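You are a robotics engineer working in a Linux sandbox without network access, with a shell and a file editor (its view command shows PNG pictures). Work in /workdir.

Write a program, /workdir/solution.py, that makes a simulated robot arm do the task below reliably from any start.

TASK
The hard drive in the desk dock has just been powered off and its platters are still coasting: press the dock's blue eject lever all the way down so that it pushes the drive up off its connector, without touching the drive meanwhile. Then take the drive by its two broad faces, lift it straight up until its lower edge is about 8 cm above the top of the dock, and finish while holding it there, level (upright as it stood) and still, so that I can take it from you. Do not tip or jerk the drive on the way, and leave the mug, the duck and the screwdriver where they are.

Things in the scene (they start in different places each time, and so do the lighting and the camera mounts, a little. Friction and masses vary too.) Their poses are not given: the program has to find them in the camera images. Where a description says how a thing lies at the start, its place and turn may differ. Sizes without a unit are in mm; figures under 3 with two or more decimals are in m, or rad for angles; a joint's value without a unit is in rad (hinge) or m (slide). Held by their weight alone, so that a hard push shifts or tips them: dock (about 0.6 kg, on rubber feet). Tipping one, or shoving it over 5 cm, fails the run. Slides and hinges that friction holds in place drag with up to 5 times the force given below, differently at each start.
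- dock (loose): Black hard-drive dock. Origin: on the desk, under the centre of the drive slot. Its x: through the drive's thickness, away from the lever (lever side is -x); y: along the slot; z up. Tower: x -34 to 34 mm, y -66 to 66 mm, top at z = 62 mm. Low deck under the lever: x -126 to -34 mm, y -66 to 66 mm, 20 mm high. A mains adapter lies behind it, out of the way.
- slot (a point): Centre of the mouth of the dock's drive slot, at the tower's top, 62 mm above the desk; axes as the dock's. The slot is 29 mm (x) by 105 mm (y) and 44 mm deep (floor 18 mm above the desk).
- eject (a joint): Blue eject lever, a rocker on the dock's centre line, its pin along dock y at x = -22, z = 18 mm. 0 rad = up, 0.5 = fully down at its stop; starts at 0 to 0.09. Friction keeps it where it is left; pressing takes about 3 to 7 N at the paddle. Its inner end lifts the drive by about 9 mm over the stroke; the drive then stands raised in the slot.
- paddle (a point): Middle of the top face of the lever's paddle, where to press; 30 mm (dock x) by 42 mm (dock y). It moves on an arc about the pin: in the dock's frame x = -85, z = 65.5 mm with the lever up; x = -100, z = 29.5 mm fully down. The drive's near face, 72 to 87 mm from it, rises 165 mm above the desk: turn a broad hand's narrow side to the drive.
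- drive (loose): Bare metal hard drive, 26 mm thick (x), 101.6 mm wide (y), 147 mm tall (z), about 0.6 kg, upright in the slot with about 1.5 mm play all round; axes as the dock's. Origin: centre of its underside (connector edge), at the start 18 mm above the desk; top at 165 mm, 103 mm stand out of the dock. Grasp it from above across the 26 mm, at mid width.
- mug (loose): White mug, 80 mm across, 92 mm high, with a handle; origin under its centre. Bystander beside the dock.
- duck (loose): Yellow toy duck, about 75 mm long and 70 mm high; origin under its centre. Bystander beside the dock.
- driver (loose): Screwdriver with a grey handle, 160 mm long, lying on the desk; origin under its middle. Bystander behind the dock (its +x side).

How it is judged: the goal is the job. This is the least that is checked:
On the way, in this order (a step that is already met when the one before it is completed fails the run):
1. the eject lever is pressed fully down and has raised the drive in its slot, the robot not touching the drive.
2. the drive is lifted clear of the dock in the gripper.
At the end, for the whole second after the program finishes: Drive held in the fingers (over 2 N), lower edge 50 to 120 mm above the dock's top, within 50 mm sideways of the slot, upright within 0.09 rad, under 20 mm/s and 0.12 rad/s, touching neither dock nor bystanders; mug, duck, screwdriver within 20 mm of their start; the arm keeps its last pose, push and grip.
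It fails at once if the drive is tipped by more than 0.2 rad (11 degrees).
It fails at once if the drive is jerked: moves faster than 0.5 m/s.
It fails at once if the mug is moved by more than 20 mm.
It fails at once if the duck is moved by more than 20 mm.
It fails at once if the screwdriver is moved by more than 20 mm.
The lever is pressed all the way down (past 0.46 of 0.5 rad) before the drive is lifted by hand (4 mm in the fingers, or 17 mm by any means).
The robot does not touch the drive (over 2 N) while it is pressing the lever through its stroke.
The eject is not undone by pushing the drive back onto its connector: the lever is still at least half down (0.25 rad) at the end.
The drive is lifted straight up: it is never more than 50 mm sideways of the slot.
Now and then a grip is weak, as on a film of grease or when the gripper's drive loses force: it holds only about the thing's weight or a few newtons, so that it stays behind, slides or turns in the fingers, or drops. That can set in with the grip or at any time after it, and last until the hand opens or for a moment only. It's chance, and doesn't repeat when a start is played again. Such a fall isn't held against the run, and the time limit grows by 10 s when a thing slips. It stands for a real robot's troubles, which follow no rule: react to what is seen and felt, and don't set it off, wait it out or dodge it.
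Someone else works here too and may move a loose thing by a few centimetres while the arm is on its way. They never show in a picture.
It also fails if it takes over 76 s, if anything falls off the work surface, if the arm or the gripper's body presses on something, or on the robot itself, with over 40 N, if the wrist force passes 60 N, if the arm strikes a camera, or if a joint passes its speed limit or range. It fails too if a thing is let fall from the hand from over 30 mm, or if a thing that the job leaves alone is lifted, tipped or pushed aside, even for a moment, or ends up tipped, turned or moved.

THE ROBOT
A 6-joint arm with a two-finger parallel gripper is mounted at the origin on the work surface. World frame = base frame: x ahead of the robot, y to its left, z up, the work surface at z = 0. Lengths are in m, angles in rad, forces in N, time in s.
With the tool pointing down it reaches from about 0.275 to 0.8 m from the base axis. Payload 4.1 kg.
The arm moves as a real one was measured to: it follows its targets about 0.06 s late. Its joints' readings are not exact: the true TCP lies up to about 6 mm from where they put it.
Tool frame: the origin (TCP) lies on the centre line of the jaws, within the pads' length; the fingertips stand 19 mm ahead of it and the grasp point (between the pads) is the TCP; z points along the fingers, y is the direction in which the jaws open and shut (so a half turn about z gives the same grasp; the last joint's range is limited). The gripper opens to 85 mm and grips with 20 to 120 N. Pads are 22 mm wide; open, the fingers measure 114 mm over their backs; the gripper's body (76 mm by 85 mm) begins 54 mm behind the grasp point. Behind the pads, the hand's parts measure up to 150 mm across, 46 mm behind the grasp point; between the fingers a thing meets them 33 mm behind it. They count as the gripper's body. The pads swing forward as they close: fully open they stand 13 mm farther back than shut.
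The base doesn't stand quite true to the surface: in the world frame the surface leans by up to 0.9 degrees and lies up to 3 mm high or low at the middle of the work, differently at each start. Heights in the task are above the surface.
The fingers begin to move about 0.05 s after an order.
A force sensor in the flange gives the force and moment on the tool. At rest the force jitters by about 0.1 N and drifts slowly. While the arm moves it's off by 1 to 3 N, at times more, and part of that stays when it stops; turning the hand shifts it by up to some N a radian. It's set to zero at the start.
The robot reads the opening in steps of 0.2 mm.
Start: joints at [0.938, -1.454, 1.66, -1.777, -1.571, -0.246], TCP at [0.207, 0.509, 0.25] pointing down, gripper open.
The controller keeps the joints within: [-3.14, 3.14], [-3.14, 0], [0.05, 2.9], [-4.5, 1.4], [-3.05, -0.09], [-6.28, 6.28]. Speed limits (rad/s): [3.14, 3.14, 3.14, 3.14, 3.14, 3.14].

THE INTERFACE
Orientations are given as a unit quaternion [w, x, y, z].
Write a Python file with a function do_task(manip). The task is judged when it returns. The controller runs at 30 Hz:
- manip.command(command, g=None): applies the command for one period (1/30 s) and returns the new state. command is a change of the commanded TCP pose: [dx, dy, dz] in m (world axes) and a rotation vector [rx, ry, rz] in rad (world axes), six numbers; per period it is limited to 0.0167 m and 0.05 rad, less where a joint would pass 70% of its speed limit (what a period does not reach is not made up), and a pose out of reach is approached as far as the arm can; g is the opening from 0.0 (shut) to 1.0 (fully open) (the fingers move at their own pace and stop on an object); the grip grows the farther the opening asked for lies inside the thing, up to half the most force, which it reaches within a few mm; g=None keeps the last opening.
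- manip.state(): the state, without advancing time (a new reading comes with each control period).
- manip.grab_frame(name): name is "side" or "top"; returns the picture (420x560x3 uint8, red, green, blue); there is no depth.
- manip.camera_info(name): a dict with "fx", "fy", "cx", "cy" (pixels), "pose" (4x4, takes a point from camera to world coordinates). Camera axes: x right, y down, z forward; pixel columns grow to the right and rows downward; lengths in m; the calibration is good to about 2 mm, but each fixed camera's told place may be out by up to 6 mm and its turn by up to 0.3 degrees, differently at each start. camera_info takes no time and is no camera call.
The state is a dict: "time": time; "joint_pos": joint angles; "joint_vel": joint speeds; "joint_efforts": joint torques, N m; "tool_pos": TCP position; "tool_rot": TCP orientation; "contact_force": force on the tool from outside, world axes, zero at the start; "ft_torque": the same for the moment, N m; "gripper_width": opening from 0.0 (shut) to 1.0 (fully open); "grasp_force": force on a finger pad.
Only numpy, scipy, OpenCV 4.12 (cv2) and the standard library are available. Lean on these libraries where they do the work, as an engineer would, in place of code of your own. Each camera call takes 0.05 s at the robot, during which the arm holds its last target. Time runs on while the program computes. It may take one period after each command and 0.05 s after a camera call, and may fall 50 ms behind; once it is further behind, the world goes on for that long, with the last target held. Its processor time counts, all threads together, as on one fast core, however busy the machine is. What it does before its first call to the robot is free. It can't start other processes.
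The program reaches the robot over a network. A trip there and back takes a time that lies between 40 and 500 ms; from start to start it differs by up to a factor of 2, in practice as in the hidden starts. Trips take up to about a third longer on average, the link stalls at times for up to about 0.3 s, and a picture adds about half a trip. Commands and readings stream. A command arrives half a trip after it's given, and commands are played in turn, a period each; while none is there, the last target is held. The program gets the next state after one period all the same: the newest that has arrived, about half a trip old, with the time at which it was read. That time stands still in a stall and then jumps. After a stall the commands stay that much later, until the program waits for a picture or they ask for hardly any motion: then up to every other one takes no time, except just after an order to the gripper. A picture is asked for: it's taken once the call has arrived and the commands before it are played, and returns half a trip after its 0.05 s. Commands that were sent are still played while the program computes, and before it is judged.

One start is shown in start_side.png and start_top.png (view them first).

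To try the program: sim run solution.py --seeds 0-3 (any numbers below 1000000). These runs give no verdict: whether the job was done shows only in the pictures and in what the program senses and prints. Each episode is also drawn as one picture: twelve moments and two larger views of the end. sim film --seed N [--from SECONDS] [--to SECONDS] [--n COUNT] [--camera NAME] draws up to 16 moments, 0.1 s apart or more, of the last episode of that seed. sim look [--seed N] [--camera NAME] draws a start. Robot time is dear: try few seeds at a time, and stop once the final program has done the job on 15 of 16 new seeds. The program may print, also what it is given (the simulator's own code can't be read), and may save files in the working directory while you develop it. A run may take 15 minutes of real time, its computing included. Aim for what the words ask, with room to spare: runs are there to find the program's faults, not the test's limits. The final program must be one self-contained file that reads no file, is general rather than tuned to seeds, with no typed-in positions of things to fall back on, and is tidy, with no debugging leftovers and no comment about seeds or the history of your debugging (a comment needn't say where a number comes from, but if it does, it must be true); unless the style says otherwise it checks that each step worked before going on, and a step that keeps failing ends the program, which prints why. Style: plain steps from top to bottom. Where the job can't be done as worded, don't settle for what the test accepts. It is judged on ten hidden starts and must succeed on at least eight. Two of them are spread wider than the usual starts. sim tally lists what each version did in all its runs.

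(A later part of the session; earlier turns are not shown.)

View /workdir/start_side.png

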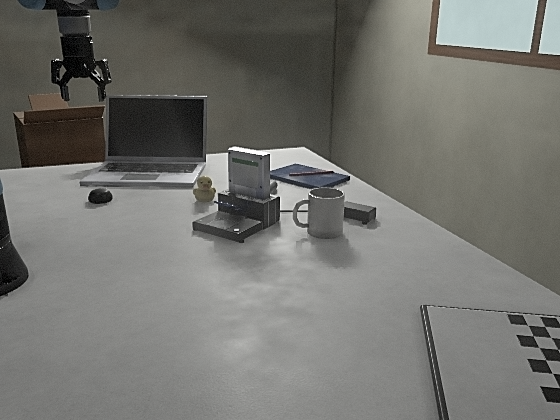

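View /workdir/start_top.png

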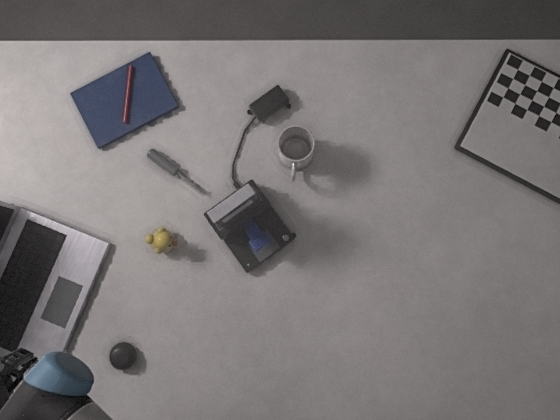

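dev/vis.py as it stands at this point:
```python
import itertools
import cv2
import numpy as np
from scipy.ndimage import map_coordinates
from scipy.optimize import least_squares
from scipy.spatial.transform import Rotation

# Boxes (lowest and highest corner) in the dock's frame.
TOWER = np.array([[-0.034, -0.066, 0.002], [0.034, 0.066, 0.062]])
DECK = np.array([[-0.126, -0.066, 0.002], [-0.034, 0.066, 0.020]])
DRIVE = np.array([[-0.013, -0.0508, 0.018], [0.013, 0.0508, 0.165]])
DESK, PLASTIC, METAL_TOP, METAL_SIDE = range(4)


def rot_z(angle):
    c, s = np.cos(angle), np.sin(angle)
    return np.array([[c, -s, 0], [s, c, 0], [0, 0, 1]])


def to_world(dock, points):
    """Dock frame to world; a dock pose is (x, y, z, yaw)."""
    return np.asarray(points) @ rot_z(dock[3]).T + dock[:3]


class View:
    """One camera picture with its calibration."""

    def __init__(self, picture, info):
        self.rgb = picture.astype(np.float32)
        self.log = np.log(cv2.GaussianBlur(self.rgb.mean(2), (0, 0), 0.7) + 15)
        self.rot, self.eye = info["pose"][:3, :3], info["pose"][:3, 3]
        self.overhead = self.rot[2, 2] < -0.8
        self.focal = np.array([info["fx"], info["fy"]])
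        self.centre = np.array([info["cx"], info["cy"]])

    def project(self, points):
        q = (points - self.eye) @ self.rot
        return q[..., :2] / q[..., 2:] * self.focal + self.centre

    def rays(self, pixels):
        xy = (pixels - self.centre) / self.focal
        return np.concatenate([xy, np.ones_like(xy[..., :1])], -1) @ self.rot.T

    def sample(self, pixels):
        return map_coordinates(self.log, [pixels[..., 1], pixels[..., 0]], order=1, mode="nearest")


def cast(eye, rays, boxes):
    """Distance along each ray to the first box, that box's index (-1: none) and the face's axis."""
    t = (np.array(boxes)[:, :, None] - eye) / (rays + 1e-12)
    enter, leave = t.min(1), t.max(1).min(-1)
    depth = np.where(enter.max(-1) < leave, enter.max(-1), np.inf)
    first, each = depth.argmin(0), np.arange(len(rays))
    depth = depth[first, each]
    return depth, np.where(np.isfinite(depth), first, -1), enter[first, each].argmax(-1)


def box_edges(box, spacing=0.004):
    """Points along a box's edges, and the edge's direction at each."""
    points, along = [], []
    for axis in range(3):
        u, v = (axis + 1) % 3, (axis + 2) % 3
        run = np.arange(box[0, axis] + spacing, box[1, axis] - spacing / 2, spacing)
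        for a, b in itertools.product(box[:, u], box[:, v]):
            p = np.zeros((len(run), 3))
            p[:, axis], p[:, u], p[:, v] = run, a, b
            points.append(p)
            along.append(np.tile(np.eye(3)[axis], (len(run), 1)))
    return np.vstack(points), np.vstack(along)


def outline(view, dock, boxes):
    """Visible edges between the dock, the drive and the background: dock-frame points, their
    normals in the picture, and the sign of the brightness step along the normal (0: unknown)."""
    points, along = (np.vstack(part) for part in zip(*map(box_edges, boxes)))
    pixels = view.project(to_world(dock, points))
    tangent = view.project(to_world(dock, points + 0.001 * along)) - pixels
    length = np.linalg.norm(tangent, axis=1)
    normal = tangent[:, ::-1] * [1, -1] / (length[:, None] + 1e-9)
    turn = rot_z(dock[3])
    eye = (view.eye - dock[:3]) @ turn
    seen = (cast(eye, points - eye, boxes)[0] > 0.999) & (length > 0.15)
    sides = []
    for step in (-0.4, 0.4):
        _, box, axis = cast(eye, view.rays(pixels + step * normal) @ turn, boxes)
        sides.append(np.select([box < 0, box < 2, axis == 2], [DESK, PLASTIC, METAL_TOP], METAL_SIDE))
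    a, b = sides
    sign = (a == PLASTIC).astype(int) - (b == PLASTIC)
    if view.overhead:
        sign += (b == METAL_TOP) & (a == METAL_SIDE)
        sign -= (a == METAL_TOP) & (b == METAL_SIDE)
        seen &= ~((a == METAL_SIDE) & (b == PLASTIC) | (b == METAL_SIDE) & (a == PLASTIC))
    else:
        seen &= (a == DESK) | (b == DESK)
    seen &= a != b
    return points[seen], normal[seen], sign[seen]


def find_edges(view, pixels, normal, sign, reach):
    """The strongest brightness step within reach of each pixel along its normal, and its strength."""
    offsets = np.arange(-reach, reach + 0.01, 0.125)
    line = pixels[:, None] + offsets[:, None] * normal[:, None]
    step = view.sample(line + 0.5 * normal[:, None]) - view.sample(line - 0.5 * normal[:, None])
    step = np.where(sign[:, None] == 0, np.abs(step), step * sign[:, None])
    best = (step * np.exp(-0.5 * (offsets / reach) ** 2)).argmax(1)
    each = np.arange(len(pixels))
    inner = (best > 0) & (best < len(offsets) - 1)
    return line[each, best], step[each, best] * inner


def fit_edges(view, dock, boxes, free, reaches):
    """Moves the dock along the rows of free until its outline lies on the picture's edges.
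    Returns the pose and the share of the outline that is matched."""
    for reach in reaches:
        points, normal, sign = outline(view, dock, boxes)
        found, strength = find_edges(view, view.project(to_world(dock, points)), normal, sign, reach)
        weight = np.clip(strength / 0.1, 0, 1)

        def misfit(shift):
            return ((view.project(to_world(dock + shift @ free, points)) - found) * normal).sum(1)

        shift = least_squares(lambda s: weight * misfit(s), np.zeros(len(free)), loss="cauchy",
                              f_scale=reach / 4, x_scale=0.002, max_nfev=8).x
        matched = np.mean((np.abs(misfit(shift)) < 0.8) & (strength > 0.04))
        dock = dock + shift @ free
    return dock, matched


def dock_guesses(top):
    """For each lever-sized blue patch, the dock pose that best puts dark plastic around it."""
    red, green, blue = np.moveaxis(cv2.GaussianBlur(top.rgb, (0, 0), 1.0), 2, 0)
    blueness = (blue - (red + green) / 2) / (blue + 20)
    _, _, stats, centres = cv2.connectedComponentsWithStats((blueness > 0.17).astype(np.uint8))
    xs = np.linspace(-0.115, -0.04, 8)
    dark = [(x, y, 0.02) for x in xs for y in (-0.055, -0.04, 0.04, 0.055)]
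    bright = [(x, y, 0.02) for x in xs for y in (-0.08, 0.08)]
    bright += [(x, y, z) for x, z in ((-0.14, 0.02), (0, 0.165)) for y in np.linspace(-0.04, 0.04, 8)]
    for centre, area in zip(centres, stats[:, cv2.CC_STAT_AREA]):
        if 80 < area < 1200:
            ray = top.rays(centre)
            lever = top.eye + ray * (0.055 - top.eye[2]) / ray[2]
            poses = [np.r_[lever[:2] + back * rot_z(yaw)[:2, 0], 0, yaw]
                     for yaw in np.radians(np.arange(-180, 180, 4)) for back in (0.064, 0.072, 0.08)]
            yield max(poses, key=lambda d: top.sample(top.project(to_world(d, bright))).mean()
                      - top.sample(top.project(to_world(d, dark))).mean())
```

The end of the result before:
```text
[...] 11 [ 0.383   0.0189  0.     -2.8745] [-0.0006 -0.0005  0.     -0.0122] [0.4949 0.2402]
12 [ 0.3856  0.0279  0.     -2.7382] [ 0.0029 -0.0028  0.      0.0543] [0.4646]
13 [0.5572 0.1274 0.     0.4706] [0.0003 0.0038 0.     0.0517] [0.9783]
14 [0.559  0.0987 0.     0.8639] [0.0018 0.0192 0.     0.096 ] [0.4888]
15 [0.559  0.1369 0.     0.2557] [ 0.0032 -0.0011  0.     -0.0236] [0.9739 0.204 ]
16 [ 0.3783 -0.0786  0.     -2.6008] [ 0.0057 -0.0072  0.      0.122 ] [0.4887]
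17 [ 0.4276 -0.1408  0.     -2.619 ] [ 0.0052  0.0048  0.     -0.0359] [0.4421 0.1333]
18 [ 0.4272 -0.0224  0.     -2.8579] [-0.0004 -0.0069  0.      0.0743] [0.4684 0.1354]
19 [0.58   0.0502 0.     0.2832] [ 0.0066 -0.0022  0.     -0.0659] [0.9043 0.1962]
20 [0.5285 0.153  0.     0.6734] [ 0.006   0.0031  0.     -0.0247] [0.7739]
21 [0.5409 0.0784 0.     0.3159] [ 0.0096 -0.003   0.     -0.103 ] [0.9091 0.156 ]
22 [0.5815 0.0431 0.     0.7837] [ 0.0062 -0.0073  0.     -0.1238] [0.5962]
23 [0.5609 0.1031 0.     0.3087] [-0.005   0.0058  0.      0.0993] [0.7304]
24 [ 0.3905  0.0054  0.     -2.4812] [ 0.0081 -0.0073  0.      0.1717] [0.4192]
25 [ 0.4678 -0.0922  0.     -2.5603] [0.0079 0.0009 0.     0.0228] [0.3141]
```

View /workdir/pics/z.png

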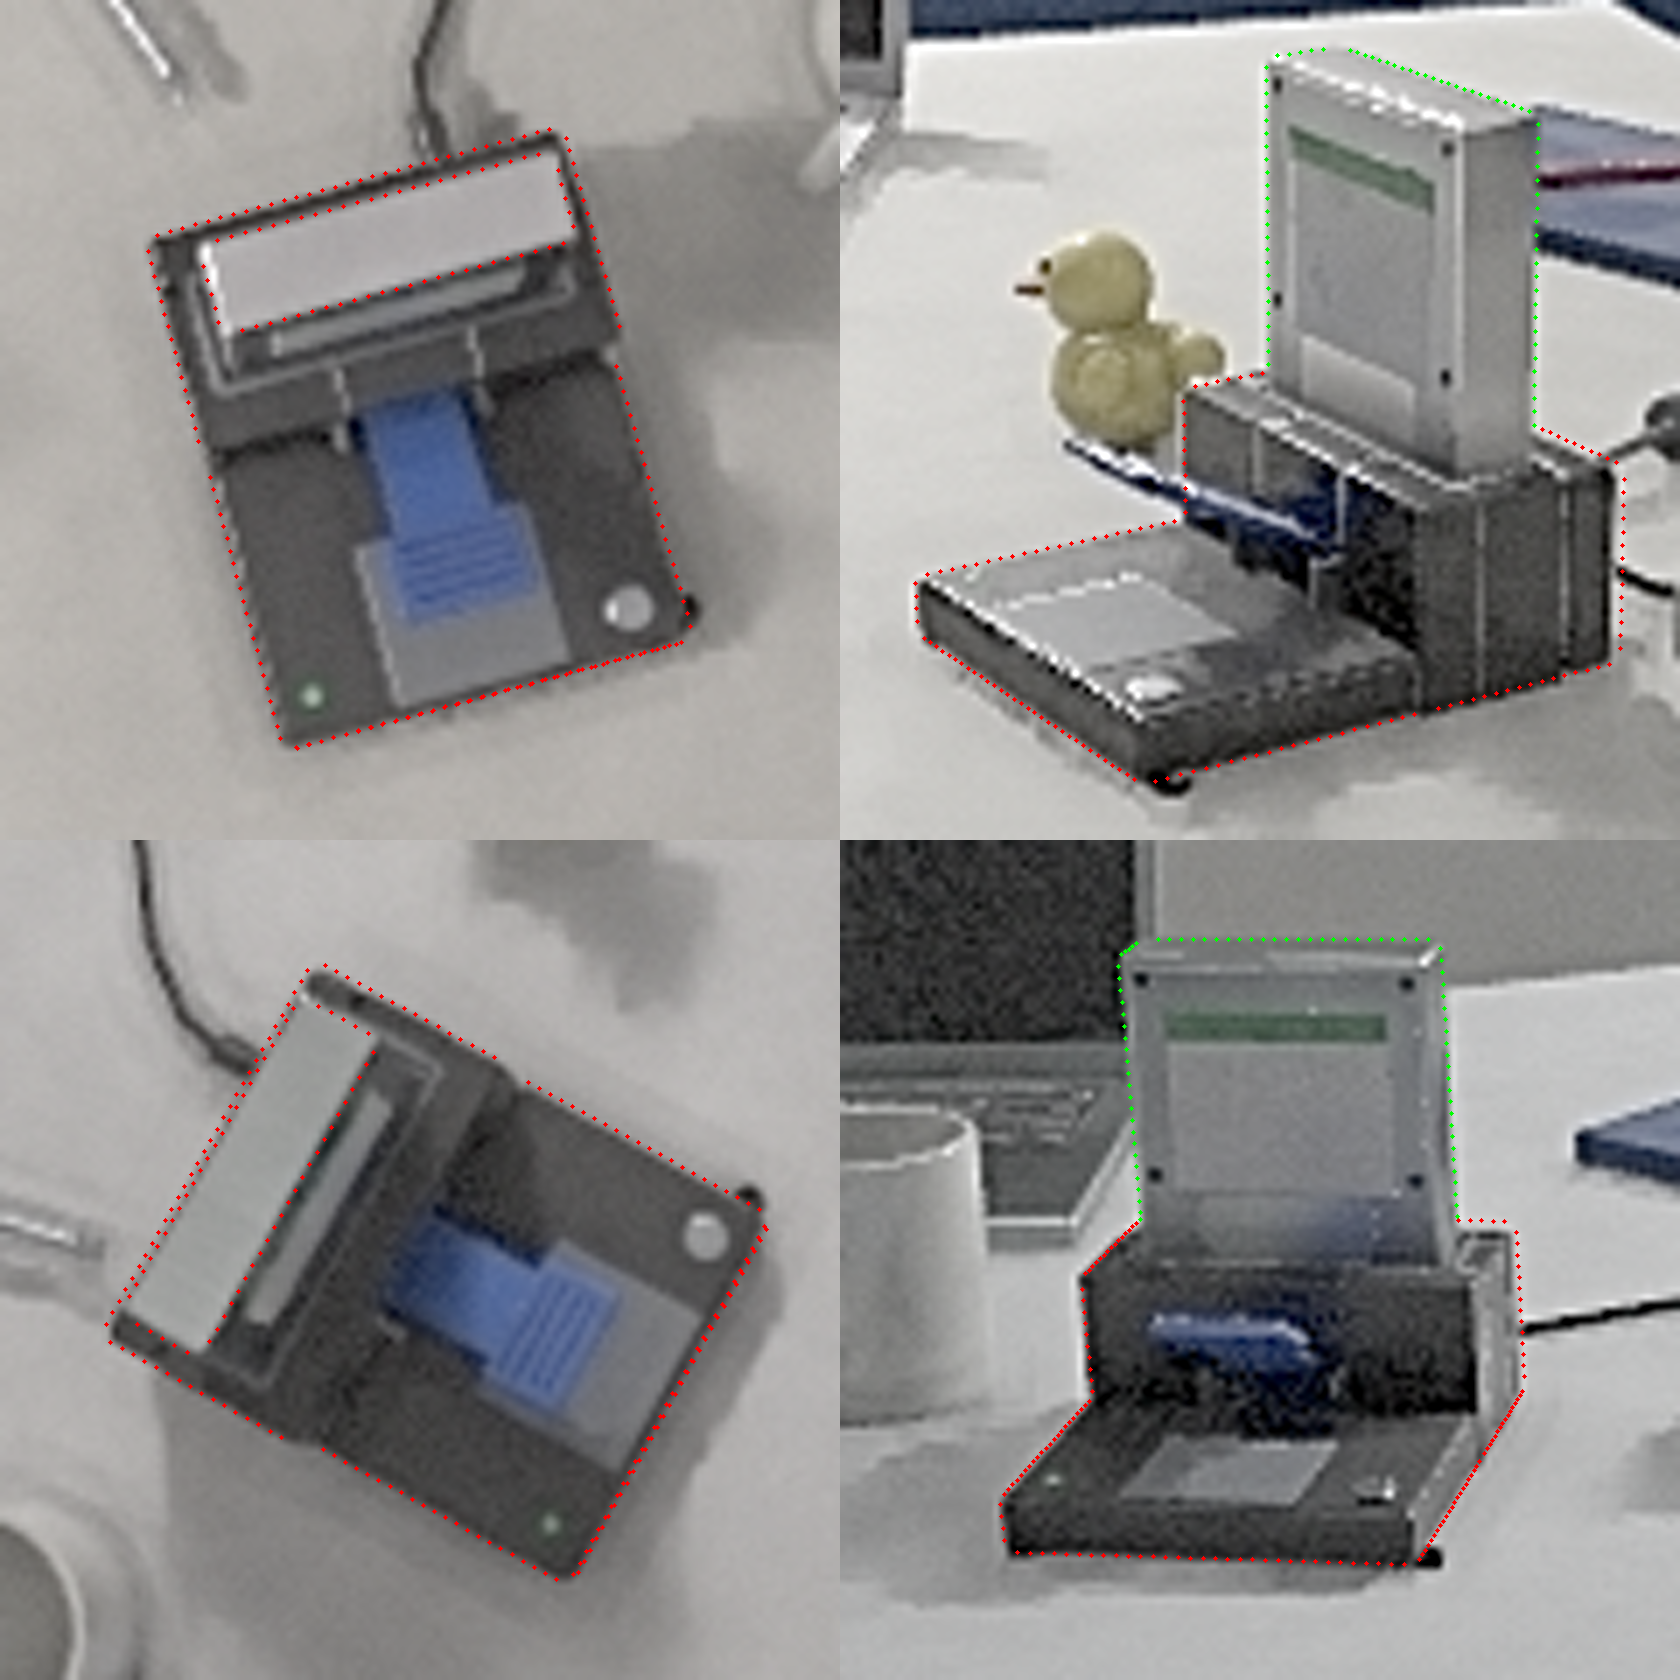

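```bash
cd /workdir; python3 - <<'E'
s=open('dev/vis.py').read()
s=s.replace("    bright = [(x, y, 0.02) for x in xs","    dark += [(-0.027, y, 0.062) for y in np.linspace(-0.055, 0.055, 12)]\n    dark += [(x, y, 0.062) for x in np.linspace(-0.03, 0.01, 6) for y in (-0.06, 0.06)]\n    bright = [(x, y, 0.02) for x in xs")
s=s[:s.index("            poses = [np.r_")]+'''            poses = np.array([np.r_[lever[:2] + back * rot_z(yaw)[:2, 0], 0, yaw]
                              for yaw in np.radians(np.arange(-180, 180, 4)) for back in (0.064, 0.072, 0.08)])
            contrast = np.array([top.sample(top.project(to_world(d, bright))).mean()
                                 - top.sample(top.project(to_world(d, dark))).mean() for d in poses])
            for _ in range(3):
                best = poses[contrast.argmax()]
                yield best
                contrast[np.cos(poses[:, 3] - best[3]) > np.cos(0.15)] = -np.inf
'''
s=s.replace("self.log = np.log(cv2.GaussianBlur(self.rgb.mean(2), (0, 0), 0.7) + 15)","self.grey = cv2.GaussianBlur(self.rgb.mean(2), (0, 0), 0.7)\n        self.grey /= np.median(self.grey)").replace("self.log","self.grey")
s=s.replace("strength / 0.1,","strength / 0.08,").replace("strength > 0.04","strength > 0.025")
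open('dev/vis.py','w').write(s)
E
python3 dev/t2.py
cat > dev/exp1_body.py <<'E'

import pickle, time
np.set_printoptions(precision=4,suppress=True)
B=[TOWER,DECK,DRIVE]
LOG=[];PICS=[]
class Arm:
    def __init__(s,m):
        s.m=m; s.s=m.state(); s.pos=s.s['tool_pos'].copy(); s.rot=Rotation.from_quat(s.s['tool_rot'],scalar_first=True)
    def step(s,pos=None,rot=None,g=None):
        pos=s.pos if pos is None else pos; rot=s.rot if rot is None else rot
        s.s=s.m.command(np.r_[pos-s.pos,(rot*s.rot.inv()).as_rotvec()],g); s.pos,s.rot=np.array(pos),rot
        LOG.append(dict(s.s,cmd=s.pos.copy(),g=g))
    def move(s,pos,rot=None,v=0.25,g=None):
        p0,r0=s.pos,s.rot; rv=np.zeros(3) if rot is None else (rot*r0.inv()).as_rotvec()
        n=int(30*1.57*max(np.linalg.norm(pos-p0)/v,np.linalg.norm(rv)/1.2))+4
        for u in (1-np.cos(np.linspace(0,np.pi,n+1)[1:]))/2: s.step(p0+u*(pos-p0),Rotation.from_rotvec(u*rv)*r0,g)
    def wait(s,t,g=None):
        for _ in range(int(t*30)): s.step(g=g)
    def look(s,n,tag):
        p=s.m.grab_frame(n); i=s.m.camera_info(n); PICS.append((tag,n,p,i,s.m.state())); return View(p,i)
def down(y): return Rotation.from_euler('z',y)*Rotation.from_euler('x',np.pi)
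def do_task(m):
  try:
    a=Arm(m); top=a.look('top','start'); side=a.look('side','start')
    p=max([fit_edges(top,g,B,np.eye(4)[[0,1,3]],(5,4,3,2,1.5)) for g in dock_guesses(top)],key=lambda a:a[1])[0]
    ray=p[:3]-side.eye; ray[2]=0; ray/=np.linalg.norm(ray)
    q,mm=fit_edges(side,p,B,np.array([[ray[1],-ray[0],0,0],[0,0,1,0]]),(6,5,4,3,2,1.5)); print(p,q-p,mm)
    d=p+(q-p)*[.5,.5,.3,0]
    a.move(to_world(d,[-.085,0,.26]),down(d[3]),g=0); a.wait(.3); a.look('top','high'); a.look('side','high')
    a.move(to_world(d,[-.085,0,.115])); a.wait(.3); a.look('top','hover'); a.look('side','hover')
    f0=a.s['contact_force']
    pin=np.array([-.022,0,.018]); k=0
    a.move(to_world(d,[-.083,0,.10])); a.wait(.5); f0=a.s['contact_force']; print(len(LOG))
    for z in np.arange(.081,.018,-.0003):
        x=-.022-np.sqrt(.089**2-(min(z,.0715)-.018)**2)+.011
        a.step(to_world(d,[x,0,z+.019]))
        f=a.s['contact_force']-f0
        if f[2]>(22 if z<.04 else 38): break
    a.wait(.8); a.look('side','pressed'); print(len(LOG))
    a.move(to_world(d,[-.095,0,.25])); a.move(to_world(d,[0,0,.24]),down(d[3]+np.pi/2),g=1); a.wait(.3);a.look('top','over'); a.look('side','over')
    a.move(to_world(d,[0,0,.158]),v=.1); a.wait(.6); a.look('side','around'); print(len(LOG))
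    for g in np.arange(.7,.25,-.004): a.step(g=g)
    a.wait(1,g=0); a.look('side','grip'); print(len(LOG))
    a.move(a.pos+[0,0,.015],v=.04); a.wait(1); a.move(a.pos+[0,0,.1],v=.06); a.wait(1.5); a.look('side','up')
  finally:
    pickle.dump((LOG,PICS,d),open('data/e_%d.pkl'%(time.time()*1000),'wb'))
E
cat dev/vis.py dev/exp1_body.py > dev/exp1.py; sim run dev/exp1.py --seeds 1-2
```

```text
[(array([0.5679, 0.0113, 0.    , 0.2567]), np.float64(0.9739130434782609)), (array([ 0.5255, -0.0638,  0.    , -1.3071]), np.float64(0.5635593220338984)), (array([0.5679, 0.0113, 0.    , 0.2568]), np.float64(0.9695652173913043))]
[-0.0031  0.0011 -0.0006  0.    ] 0.8878504672897196 0.14551782608032227
[(array([0.498 , 0.2155, 0.    , 1.0502]), np.float64(0.8913043478260869)), (array([0.498 , 0.2155, 0.    , 1.0506]), np.float64(0.8913043478260869)), (array([0.4071, 0.1789, 0.    , 2.612 ]), np.float64(0.41818181818181815))]
[ 0.0093 -0.0021 -0.0065  0.    ] 0.9074074074074074 0.1371138095855713
2 [0.523  0.1173 0.     0.2854] [0.0053 0.0027 0.     0.0062] [0.9394 0.4091 0.9394]
3 [0.5159 0.0331 0.     0.7104] [0.0059 0.0048 0.     0.0123] [0.962  0.5435 0.962  0.2851 0.221  0.2277]
4 [0.6162 0.0346 0.     0.2919] [ 0.0123 -0.0104  0.     -0.1968] [0.6119 0.7687 0.4348 0.1926 0.1723 0.185  0.2054 0.2054 0.1892]
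5 [0.6036 0.0415 0.     0.4783] [ 0.0054  0.0022  0.     -0.0104] [0.9565 0.6245 0.6245]
6 [ 0.5995 -0.0219  0.      0.5366] [ 0.0069  0.0012  0.     -0.0219] [0.8848 0.8848 0.4035]
7 [0.5962 0.0466 0.     0.3905] [ 0.0064  0.0008  0.     -0.0284] [0.7948 0.4627 0.5929]
8 [0.5503 0.1867 0.     0.8691] [ 0.0052  0.0028  0.     -0.0385] [0.7576 0.4299 0.7525]
9 [0.5846 0.0325 0.     0.911 ] [0.005  0.005  0.     0.0035] [0.8684 0.3283 0.3647 0.1607 0.1283 0.1577]
10 [ 0.5542 -0.0599  0.      0.335 ] [ 0.0101 -0.012   0.     -0.2235] [0.7211 0.7263 0.7211 0.1806 0.1931 0.1511]
11 [0.5132 0.0557 0.     0.2717] [ 0.0116 -0.0114  0.     -0.2169] [0.9242 0.3636 0.9293 0.2367 0.2146 0.1156]
12 [0.51   0.0788 0.     0.3702] [0.0071 0.0043 0.     0.0212] [0.9646 0.4343 0.3737]
13 [0.5573 0.1274 0.     0.4712] [ 0.0096  0.0031  0.     -0.0174] [0.9826 0.9652 0.4641]
14 [0.5462 0.093  0.     0.944 ] [ 0.0018  0.0028  0.     -0.0334] [0.7246 0.5933 0.7034]
15 [0.5589 0.137  0.     0.2554] [ 0.0109  0.0012  0.     -0.0239] [0.9783 0.9783 0.9739 0.1718 0.1787 0.1467]
16 [ 0.491  -0.0094  0.      0.5495] [ 0.0056  0.0022  0.     -0.009 ] [0.7195 0.5217 0.4977]
17 [ 0.5451 -0.0722  0.      0.5298] [0.0015 0.0134 0.     0.1807] [0.8646 0.4824 0.875  0.1213 0.1622 0.1488]
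18 [0.5574 0.016  0.     0.2841] [0.0057 0.0005 0.     0.0049] [0.9364 0.5826 0.5826 0.1704 0.1546 0.1748]
19 [0.5799 0.0501 0.     0.2813] [0.0051 0.002  0.     0.002 ] [0.8957 0.457  0.8913 0.1818 0.1402 0.1092]
20 [0.5293 0.1537 0.     0.6725] [ 0.0069  0.0037  0.     -0.0257] [0.7652 0.7609 0.4304]
21 [0.5409 0.0786 0.     0.3171] [ 0.0079  0.0013  0.     -0.032 ] [0.899  0.899  0.4293 0.1464 0.1839 0.1717]
22 [0.5829 0.0443 0.     0.7784] [0.0002 0.0131 0.     0.1501] [0.7371 0.5493 0.7606]
23 [0.5607 0.1029 0.     0.3012] [ 0.0051 -0.0013  0.     -0.0479] [0.8609 0.8609 0.4389]
24 [0.4956 0.0853 0.     0.6379] [0.0049 0.0049 0.     0.0096] [0.9848 0.4444 0.4141]
25 [ 0.5751 -0.0205  0.      0.5812] [ 0.0092  0.0011  0.     -0.0471] [0.9158 0.3788 0.3939]
seed 1: stopped at 13.52 s: the force at the wrist passed 60 N (13.52 s, 0.07 s of it while the program computed)
  peaks (forces smoothed over 0.04 s; joint_speed as a share of its limit): {'wrist_N': 60.23, 'joint_speed': 0.19}
  printed:
    [0.498  0.2155 0.     1.0507] [ 0.0093 -0.0021 -0.0066  0.    ] 0.9027777777777778
    158
seed 2: stopped at 13.40 s: the force at the wrist passed 60 N (13.4 s, 0.07 s of it while the program computed)
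  peaks (forces smoothed over 0.04 s; joint_speed as a share of its limit): {'wrist_N': 60.42, 'joint_speed': 0.2}
  printed:
    [0.5258 0.1016 0.     0.3273] [-0.0038  0.0011  0.0012  0.    ] 0.7699530516431925
    167
seed 1 drawn, picture: /workdir/pics/film_4_1.png
seed 2 drawn, picture: /workdir/pics/film_4_2.png
2 run
```

```bash
cd /workdir; ls data; python3 -c "import matplotlib; print(matplotlib.__version__)"; cat > dev/lg.py <<'E'
import pickle,glob,sys; sys.path.insert(0,'dev')
from vis import *
np.set_printoptions(precision=2,suppress=True,linewidth=200)
for f in sorted(glob.glob('data/e_*'))[-2:]:
    L,P,d=pickle.load(open(f,'rb')); R=rot_z(d[3])
    for i,s in enumerate(L):
        if i>150 and (i%6==0 or i>len(L)-30): print(i,round(s['time'],2),(s['cmd']-d[:3])@R*1000,(s['tool_pos']-d[:3])@R*1000,s['contact_force']@R,s['ft_torque']@R)
E
python3 dev/lg.py
```

View /workdir/pics/film_4_2.png

```text
e_1799224116308.pkl
e_1799224116797.pkl
g_1799223853588.pkl
g_1799223853825.pkl
156 6.67 [-83.  -0. 100.] [-83.33   0.04 101.94] [-1.78 -0.92 -1.99] [ 0.01 -0.03 -0.02]
162 6.88 [-83.  -0. 100.] [-82.99   0.    99.98] [-0.92 -0.78  0.05] [ 0.01  0.   -0.03]
168 7.08 [-82.12   0.    99.7 ] [-82.98  -0.02 100.03] [-0.84 -0.62  0.07] [ 0.01 -0.02 -0.02]
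174 7.29 [-82.12   0.    97.9 ] [-82.07  -0.03  99.61] [-1.52 -0.72  0.32] [-0.   -0.03 -0.01]
180 7.47 [-82.12   0.    96.1 ] [-82.11  -0.01  97.91] [-1.53 -0.56  0.19] [-0.01 -0.01 -0.02]
186 7.69 [-82.12   0.    94.3 ] [-82.1   -0.01  95.94] [-1.6  -0.62  0.08] [-0.   -0.01 -0.04]
192 7.88 [-82.12   0.    92.5 ] [-82.13   0.02  94.28] [-1.59 -0.75  0.08] [ 0.01 -0.01 -0.02]
198 8.08 [-82.12   0.    90.7 ] [-82.12   0.    92.39] [-1.28 -0.31  0.54] [-0.   -0.01 -0.04]
204 8.28 [-83.3   0.   88.9] [-82.15  -0.04  90.62] [-1.26 -0.54  0.25] [ 0.01 -0.02 -0.03]
210 8.49 [-84.56  -0.    87.1 ] [-83.41  -0.01  88.75] [-0.84 -1.11  0.01] [ 0.01  0.01 -0.02]
216 8.68 [-85.75  -0.    85.3 ] [-84.61  -0.    87.03] [-1.   -0.73  0.14] [ 0.    0.   -0.01]
222 8.87 [-86.89   0.    83.5 ] [-85.7   -0.02  85.38] [-0.96 -0.71  0.48] [-0.02 -0.01 -0.02]
228 9.08 [-87.96  -0.    81.7 ] [-86.94   0.    83.41] [-0.96 -0.52  0.02] [ 0.01 -0.   -0.02]
234 9.28 [-88.98  -0.    79.9 ] [-87.51  -0.11  82.19] [-1.35  0.56 10.2 ] [0.43 0.13 0.  ]
240 9.48 [-89.94  -0.    78.1 ] [-88.59  -0.13  80.4 ] [-2.65  1.13 10.85] [ 0.43  0.4  -0.03]
246 9.62 [-90.85   0.    76.3 ] [-89.29  -0.12  79.16] [-3.28  0.99 11.08] [ 0.43  0.6  -0.03]
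252 9.88 [-91.71   0.    74.5 ] [-90.23  -0.13  77.37] [-3.95  1.45 12.8 ] [ 0.52  0.86 -0.05]
258 10.08 [-92.53   0.    72.7 ] [-91.14  -0.13  75.6 ] [-4.93  1.38 13.79] [ 0.56  1.13 -0.  ]
264 10.28 [-93.29  -0.    70.9 ] [-92.04  -0.11  73.75] [-5.74  1.37 13.82] [ 0.57  1.37 -0.01]
270 10.49 [-94.01  -0.    69.1 ] [-92.92  -0.1   71.83] [-7.01  1.26 13.74] [ 0.57  1.59 -0.02]
276 10.67 [-94.68   0.    67.3 ] [-93.59  -0.09  70.24] [-6.94  1.52 13.86] [ 0.57  1.76 -0.01]
282 10.88 [-95.31   0.    65.5 ] [-94.41  -0.09  68.25] [-8.42  1.19 14.  ] [ 0.57  1.95 -0.05]
288 11.08 [-95.9  -0.   63.7] [-95.12  -0.09  66.4 ] [-8.56  1.16 14.25] [ 0.56  2.12 -0.03]
294 11.28 [-96.45   0.    61.9 ] [-95.79  -0.08  64.55] [-9.26  1.83 14.48] [ 0.58  2.27 -0.03]
300 11.47 [-96.95  -0.    60.1 ] [-96.38  -0.06  62.78] [-9.98  1.16 14.1 ] [ 0.59  2.38 -0.04]
306 11.69 [-97.41   0.    58.3 ] [-96.99  -0.04  60.79] [-10.23   1.18  13.63] [ 0.58  2.52 -0.03]
312 11.88 [-97.84  -0.    56.5 ] [-97.51  -0.04  59.02] [-10.35   1.14  13.64] [ 0.56  2.62 -0.01]
318 12.07 [-98.22  -0.    54.7 ] [-97.96  -0.03  57.28] [-10.62   1.26  13.18] [ 0.58  2.71 -0.02]
324 12.29 [-98.57   0.    52.9 ] [-98.46  -0.01  55.27] [-11.13   1.31  12.91] [ 0.58  2.83 -0.03]
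327 12.38 [-98.73   0.    52.  ] [-98.62  -0.01  54.43] [-11.42   1.4   13.19] [ 0.59  2.89 -0.04]
328 12.42 [-98.78   0.    51.7 ] [-98.71  -0.02  54.11] [-11.37   1.43  13.16] [ 0.59  2.89 -0.01]
329 12.44 [-98.83   0.    51.4 ] [-98.77   0.    53.89] [-11.3    1.21  12.96] [ 0.57  2.9  -0.04]
330 12.48 [-98.88   0.    51.1 ] [-98.85  -0.    53.51] [-11.57   1.11  12.9 ] [ 0.6   2.93 -0.02]
331 12.52 [-98.92   0.    50.8 ] [-98.91   0.01  53.2 ] [-11.57   1.02  12.74] [ 0.59  2.94 -0.01]
332 12.55 [-98.97  -0.    50.5 ] [-98.97   0.02  52.9 ] [-11.8    1.07  12.74] [ 0.6   2.95 -0.02]
333 12.58 [-99.02  -0.    50.2 ] [-99.04   0.01  52.58] [-11.94   1.21  12.66] [ 0.59  2.99 -0.01]
334 12.62 [-99.06  -0.    49.9 ] [-99.1    0.02  52.28] [-11.87   1.24  12.94] [ 0.59  3.   -0.03]
335 12.65 [-99.1   0.   49.6] [-99.16   0.04  51.96] [-12.2    1.29  12.97] [ 0.6   3.01 -0.05]
336 12.68 [-99.15   0.    49.3 ] [-99.21   0.03  51.66] [-12.36   1.4   13.16] [ 0.59  3.04 -0.02]
337 12.72 [-99.19  -0.    49.  ] [-99.27   0.01  51.37] [-12.2    1.31  13.12] [ 0.61  3.06 -0.02]
338 12.76 [-99.23  -0.    48.7 ] [-99.36   0.04  50.96] [-12.41   1.28  13.08] [ 0.59  3.08 -0.02]
339 12.78 [-99.27  -0.    48.4 ] [-99.38   0.01  50.76] [-12.23   1.64  12.85] [ 0.6   3.1  -0.02]
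340 12.82 [-99.31  -0.    48.1 ] [-99.45   0.04  50.43] [-12.65   1.65  12.97] [ 0.62  3.15 -0.  ]
341 12.86 [-99.34   0.    47.8 ] [-99.51   0.03  50.07] [-12.32   1.67  12.9 ] [ 0.63  3.07 -0.02]
342 12.87 [-99.38   0.    47.5 ] [-99.51   0.04  49.99] [-12.65   1.93  13.35] [0.64 3.12 0.  ]
343 12.92 [-99.41   0.    47.2 ] [-99.61   0.05  49.51] [-13.21   1.68  12.99] [ 0.65  3.21 -0.  ]
344 12.95 [-99.45   0.    46.9 ] [-99.66   0.08  49.2 ] [-13.01   1.22  13.16] [ 0.65  3.27 -0.01]
345 12.98 [-99.48  -0.    46.6 ] [-99.7    0.07  48.9 ] [-13.18   1.38  13.01] [ 0.66  3.25 -0.  ]
346 13.02 [-99.51  -0.    46.3 ] [-99.74   0.04  48.62] [-13.35   1.62  13.4 ] [ 0.66  3.28 -0.01]
347 13.04 [-99.54   0.    46.  ] [-99.78   0.05  48.39] [-13.32   1.79  13.54] [0.68 3.29 0.01]
348 13.08 [-99.57  -0.    45.7 ] [-99.81   0.04  48.04] [-13.9    1.8   15.54] [ 0.73  3.45 -0.01]
349 13.11 [-99.6   0.   45.4] [-99.81   0.03  47.87] [-15.53   2.22  20.06] [ 0.89  3.92 -0.01]
350 13.16 [-99.63  -0.    45.1 ] [-99.81  -0.02  47.56] [-18.96   3.55  26.72] [1.19 4.73 0.  ]
351 13.18 [-99.63  -0.    45.1 ] [-99.79  -0.04  47.48] [-19.88   3.74  28.96] [1.29 4.99 0.01]
352 13.21 [-99.63  -0.    45.1 ] [-99.8   -0.06  47.27] [-21.76   4.46  32.96] [ 1.45  5.49 -0.  ]
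353 13.26 [-99.63  -0.    45.1 ] [-99.79  -0.12  47.01] [-24.51   5.86  39.6 ] [ 1.7   6.24 -0.02]
354 13.28 [-99.63  -0.    45.1 ] [-99.79  -0.11  46.92] [-25.36   6.14  41.74] [ 1.8   6.48 -0.02]
355 13.32 [-99.63  -0.    45.1 ] [-99.78  -0.13  46.69] [-27.65   6.78  46.74] [ 2.    7.09 -0.  ]
156 7.42 [-83.   0. 100.] [-83.01  -0.02  99.97] [-0.69  0.43  0.22] [0.01 0.   0.01]
162 7.62 [-82.12  -0.    98.8 ] [-83.     0.   100.02] [-0.43  0.62  0.2 ] [ 0.   -0.01  0.  ]
168 7.81 [-82.12  -0.    97.  ] [-82.1   -0.05  99.64] [-0.23  0.25  0.6 ] [ 0.01 -0.01  0.02]
174 8.01 [-82.12  -0.    95.2 ] [-82.12  -0.02  97.82] [-0.38  0.19  0.54] [-0.01 -0.01 -0.01]
180 8.21 [-82.12  -0.    93.4 ] [-82.11  -0.01  96.04] [-0.11  0.39  0.14] [ 0.02  0.01 -0.01]
186 8.41 [-82.12  -0.    91.6 ] [-82.14  -0.01  94.2 ] [-0.27  0.29  0.41] [0.01 0.   0.  ]
192 8.61 [-82.65   0.    89.8 ] [-82.12  -0.01  92.41] [-0.17  0.53  0.31] [ 0.   -0.02 -0.01]
198 8.79 [-83.94   0.    88.  ] [-82.14  -0.    90.75] [-0.    0.38  0.25] [ 0.01 -0.    0.01]
204 8.97 [-85.16  -0.    86.2 ] [-83.15  -0.01  89.11] [-0.45  0.68  0.03] [ 0.03 -0.    0.02]
210 9.21 [-86.33  -0.    84.4 ] [-84.32  -0.15  87.32] [1.6  2.33 8.22] [ 0.58 -0.49  0.  ]
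216 9.4 [-87.43  -0.    82.6 ] [-85.42  -0.14  85.74] [1.41 2.69 7.62] [ 0.59 -0.38  0.01]
222 9.6 [-88.48  -0.    80.8 ] [-86.56  -0.15  83.94] [1.23 2.64 8.38] [ 0.62 -0.24 -0.01]
228 9.82 [-89.47  -0.    79.  ] [-87.77  -0.16  81.97] [0.51 2.67 8.62] [ 0.65 -0.15 -0.01]
234 10.02 [-90.4   0.   77.2] [-88.76  -0.21  80.26] [0.51 3.47 9.83] [ 0.8  -0.12 -0.01]
240 10.21 [-91.29   0.    75.4 ] [-89.68  -0.18  78.54] [ 0.24  2.97 10.45] [ 0.81 -0.05 -0.02]
246 10.41 [-92.13  -0.    73.6 ] [-90.59  -0.2   76.74] [-0.17  3.17 10.42] [ 0.82  0.05 -0.03]
252 10.56 [-92.91  -0.    71.8 ] [-91.28  -0.22  75.37] [-0.32  3.27 10.07] [0.84 0.11 0.  ]
258 10.8 [-93.66   0.    70.  ] [-92.3   -0.19  73.19] [-0.6   3.45 10.26] [ 0.85  0.17 -0.03]
264 11.01 [-94.35  -0.    68.2 ] [-93.11  -0.2   71.3 ] [-0.83  3.38 10.08] [ 0.87  0.21 -0.01]
270 11.22 [-95.   -0.   66.4] [-93.86  -0.19  69.42] [-0.83  3.39 10.44] [ 0.87  0.26 -0.04]
276 11.4 [-95.61  -0.    64.6 ] [-94.47  -0.18  67.74] [-0.96  3.14 10.03] [ 0.88  0.29 -0.02]
282 11.6 [-96.18  -0.    62.8 ] [-95.12  -0.18  65.94] [-1.01  3.61 10.02] [ 0.89  0.28 -0.03]
288 11.79 [-96.7   0.   61. ] [-95.69  -0.15  64.19] [-1.12  3.41  9.67] [ 0.9   0.29 -0.04]
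294 11.99 [-97.19  -0.    59.2 ] [-96.21  -0.13  62.47] [-1.4   2.94  9.92] [ 0.91  0.29 -0.02]
300 12.18 [-97.63   0.    57.4 ] [-96.69  -0.14  60.73] [-1.12  3.49  9.77] [ 0.92  0.28 -0.01]
306 12.4 [-98.03   0.    55.6 ] [-97.21  -0.13  58.75] [-1.22  3.44 10.02] [ 0.93  0.25 -0.03]
308 12.47 [-98.16  -0.    55.  ] [-97.35  -0.11  58.15] [-0.89  3.77 10.19] [ 0.96  0.24 -0.03]
309 12.52 [-98.22   0.    54.7 ] [-97.45  -0.13  57.71] [-0.87  4.05 10.42] [ 0.96  0.21 -0.01]
310 12.55 [-98.28   0.    54.4 ] [-97.5   -0.11  57.39] [-0.75  3.65 10.19] [ 0.94  0.2  -0.02]
311 12.58 [-98.34  -0.    54.1 ] [-97.59  -0.13  57.13] [-0.54  3.86  9.79] [ 0.98  0.2  -0.02]
312 12.61 [-98.4   0.   53.8] [-97.64  -0.12  56.88] [-0.59  3.98 10.07] [ 0.96  0.18 -0.02]
313 12.61 [-98.46  -0.    53.5 ] [-97.64  -0.12  56.88] [-0.59  3.98 10.07] [ 0.96  0.18 -0.02]
314 12.62 [-98.51  -0.    53.2 ] [-97.68  -0.12  56.73] [-0.6   3.91 10.03] [ 0.97  0.19 -0.01]
315 12.66 [-98.57  -0.    52.9 ] [-97.73  -0.13  56.44] [-0.8   4.12 10.13] [ 0.95  0.19 -0.03]
316 12.75 [-98.62   0.    52.6 ] [-97.9   -0.12  55.61] [-1.03  4.17 10.01] [ 0.98  0.18 -0.01]
317 12.77 [-98.68  -0.    52.3 ] [-97.94  -0.09  55.44] [-1.03  4.2  10.12] [1.   0.15 0.01]
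318 12.8 [-98.73   0.    52.  ] [-97.99  -0.13  55.16] [-0.65  4.    9.84] [ 1.01  0.15 -0.01]
319 12.85 [-98.78   0.    51.7 ] [-98.09  -0.13  54.71] [-0.32  3.9   9.85] [ 1.    0.15 -0.  ]
320 12.88 [-98.83   0.    51.4 ] [-98.13  -0.11  54.41] [-0.53  3.79  9.74] [ 1.02  0.15 -0.01]
321 12.89 [-98.88   0.    51.1 ] [-98.14  -0.12  54.34] [-0.51  3.75  9.59] [ 1.02  0.15 -0.  ]
322 12.93 [-98.92  -0.    50.8 ] [-98.21  -0.1   54.01] [-0.51  3.73  9.88] [ 1.03  0.14 -0.01]
323 12.97 [-98.97  -0.    50.5 ] [-98.28  -0.08  53.57] [-0.48  3.71  9.76] [ 1.04  0.1  -0.02]
324 13.01 [-99.02   0.    50.2 ] [-98.34  -0.08  53.26] [-1.    3.86  9.95] [ 1.05  0.13 -0.01]
325 13.03 [-99.06  -0.    49.9 ] [-98.37  -0.08  53.05] [-0.6   4.02 10.1 ] [ 1.06  0.11 -0.02]
326 13.07 [-99.1  -0.   49.6] [-98.42  -0.09  52.76] [-0.62  3.98 10.04] [ 1.09  0.12 -0.01]
327 13.09 [-99.15  -0.    49.3 ] [-98.47  -0.08  52.51] [-0.31  4.53 11.5 ] [1.18 0.14 0.  ]
328 13.12 [-99.19   0.    49.  ] [-98.47  -0.16  52.32] [-1.48  5.93 16.76] [ 1.59  0.42 -0.01]
329 13.16 [-99.23  -0.    48.7 ] [-98.51  -0.17  52.1 ] [-2.95  7.65 20.62] [2.02 0.67 0.01]
330 13.21 [-99.27   0.    48.4 ] [-98.52  -0.27  51.88] [-4.15  9.63 26.76] [2.6  1.02 0.01]
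331 13.25 [-99.27   0.    48.4 ] [-98.53  -0.32  51.67] [-4.88 11.17 31.17] [3.01 1.3  0.04]
332 13.28 [-99.27   0.    48.4 ] [-98.54  -0.36  51.5 ] [-5.72 12.51 34.86] [3.38 1.54 0.01]
333 13.3 [-99.27   0.    48.4 ] [-98.53  -0.41  51.44] [-6.18 13.36 36.85] [3.56 1.64 0.01]
334 13.32 [-99.27   0.    48.4 ] [-98.58  -0.46  51.35] [-6.66 13.92 38.61] [3.74 1.77 0.02]
335 13.35 [-99.27   0.    48.4 ] [-98.55  -0.48  51.19] [-7.62 15.03 42.33] [4.1  2.01 0.02]
336 13.41 [-99.27   0.    48.4 ] [-98.57  -0.56  50.91] [-9.62 17.45 48.71] [4.73 2.42 0.03]
Traceback (most recent call last):
  File "<string>", line 1, in <module>
    import matplotlib; print(matplotlib.__version__)
    ^^^^^^^^^^^^^^^^^
ModuleNotFoundError: No module named 'matplotlib'
```

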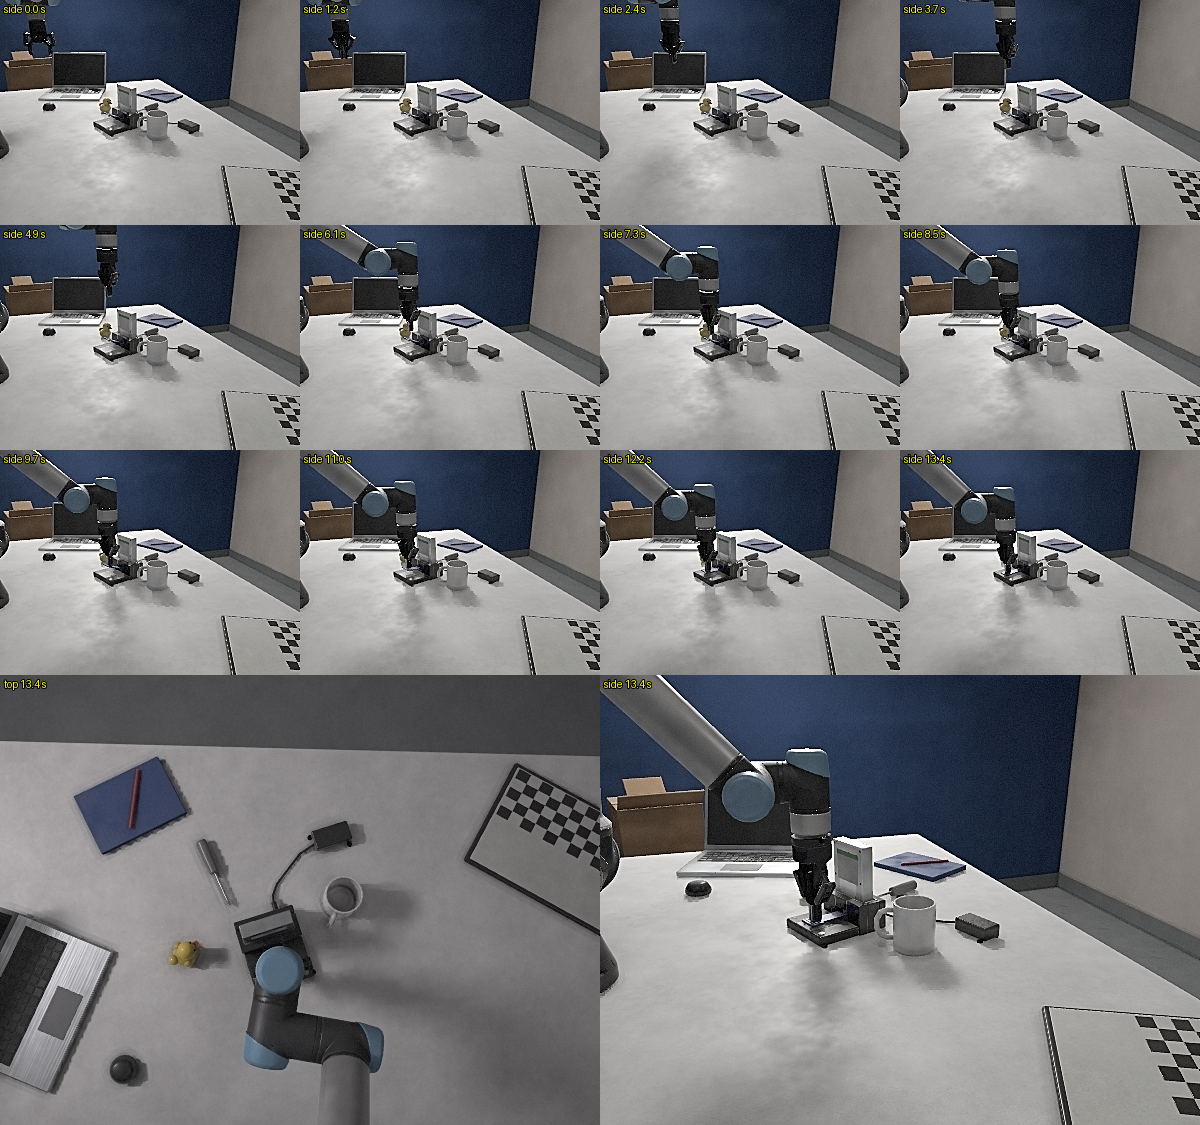

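```bash
cd /workdir; cat > dev/pp.py <<'E'
import pickle,glob,sys; sys.path.insert(0,'dev')
from vis import *
rows=[]
for f in sorted(glob.glob('data/e_*'))[-2:]:
    L,P,d=pickle.load(open(f,'rb')); row=[]
    for tag,n,p,i,s in P[2:6]:
        v=View(p,i); u=v.project(s['tool_pos']+[0,0,.13 if n=='side' else .2]).astype(int)-[80,110]; u=np.maximum(u,0)
        cr=cv2.resize((255*(v.rgb[u[1]:u[1]+220,u[0]:u[0]+160]/255)**.7).astype(np.uint8),None,fx=3,fy=3,interpolation=cv2.INTER_CUBIC)
        for h in (-.019,0,.05,.1,.15,.2,.25,.3,.35): cv2.circle(cr,tuple(((v.project(s['tool_pos']+[0,0,h])-u+.5)*3-.5).round().astype(int)),2,(255,0,0),-1)
        row.append(cr)
    rows.append(np.hstack(row))
cv2.imwrite('pics/z.png',np.vstack(rows)[...,::-1])
E
python3 dev/pp.py
```

View /workdir/pics/z.png

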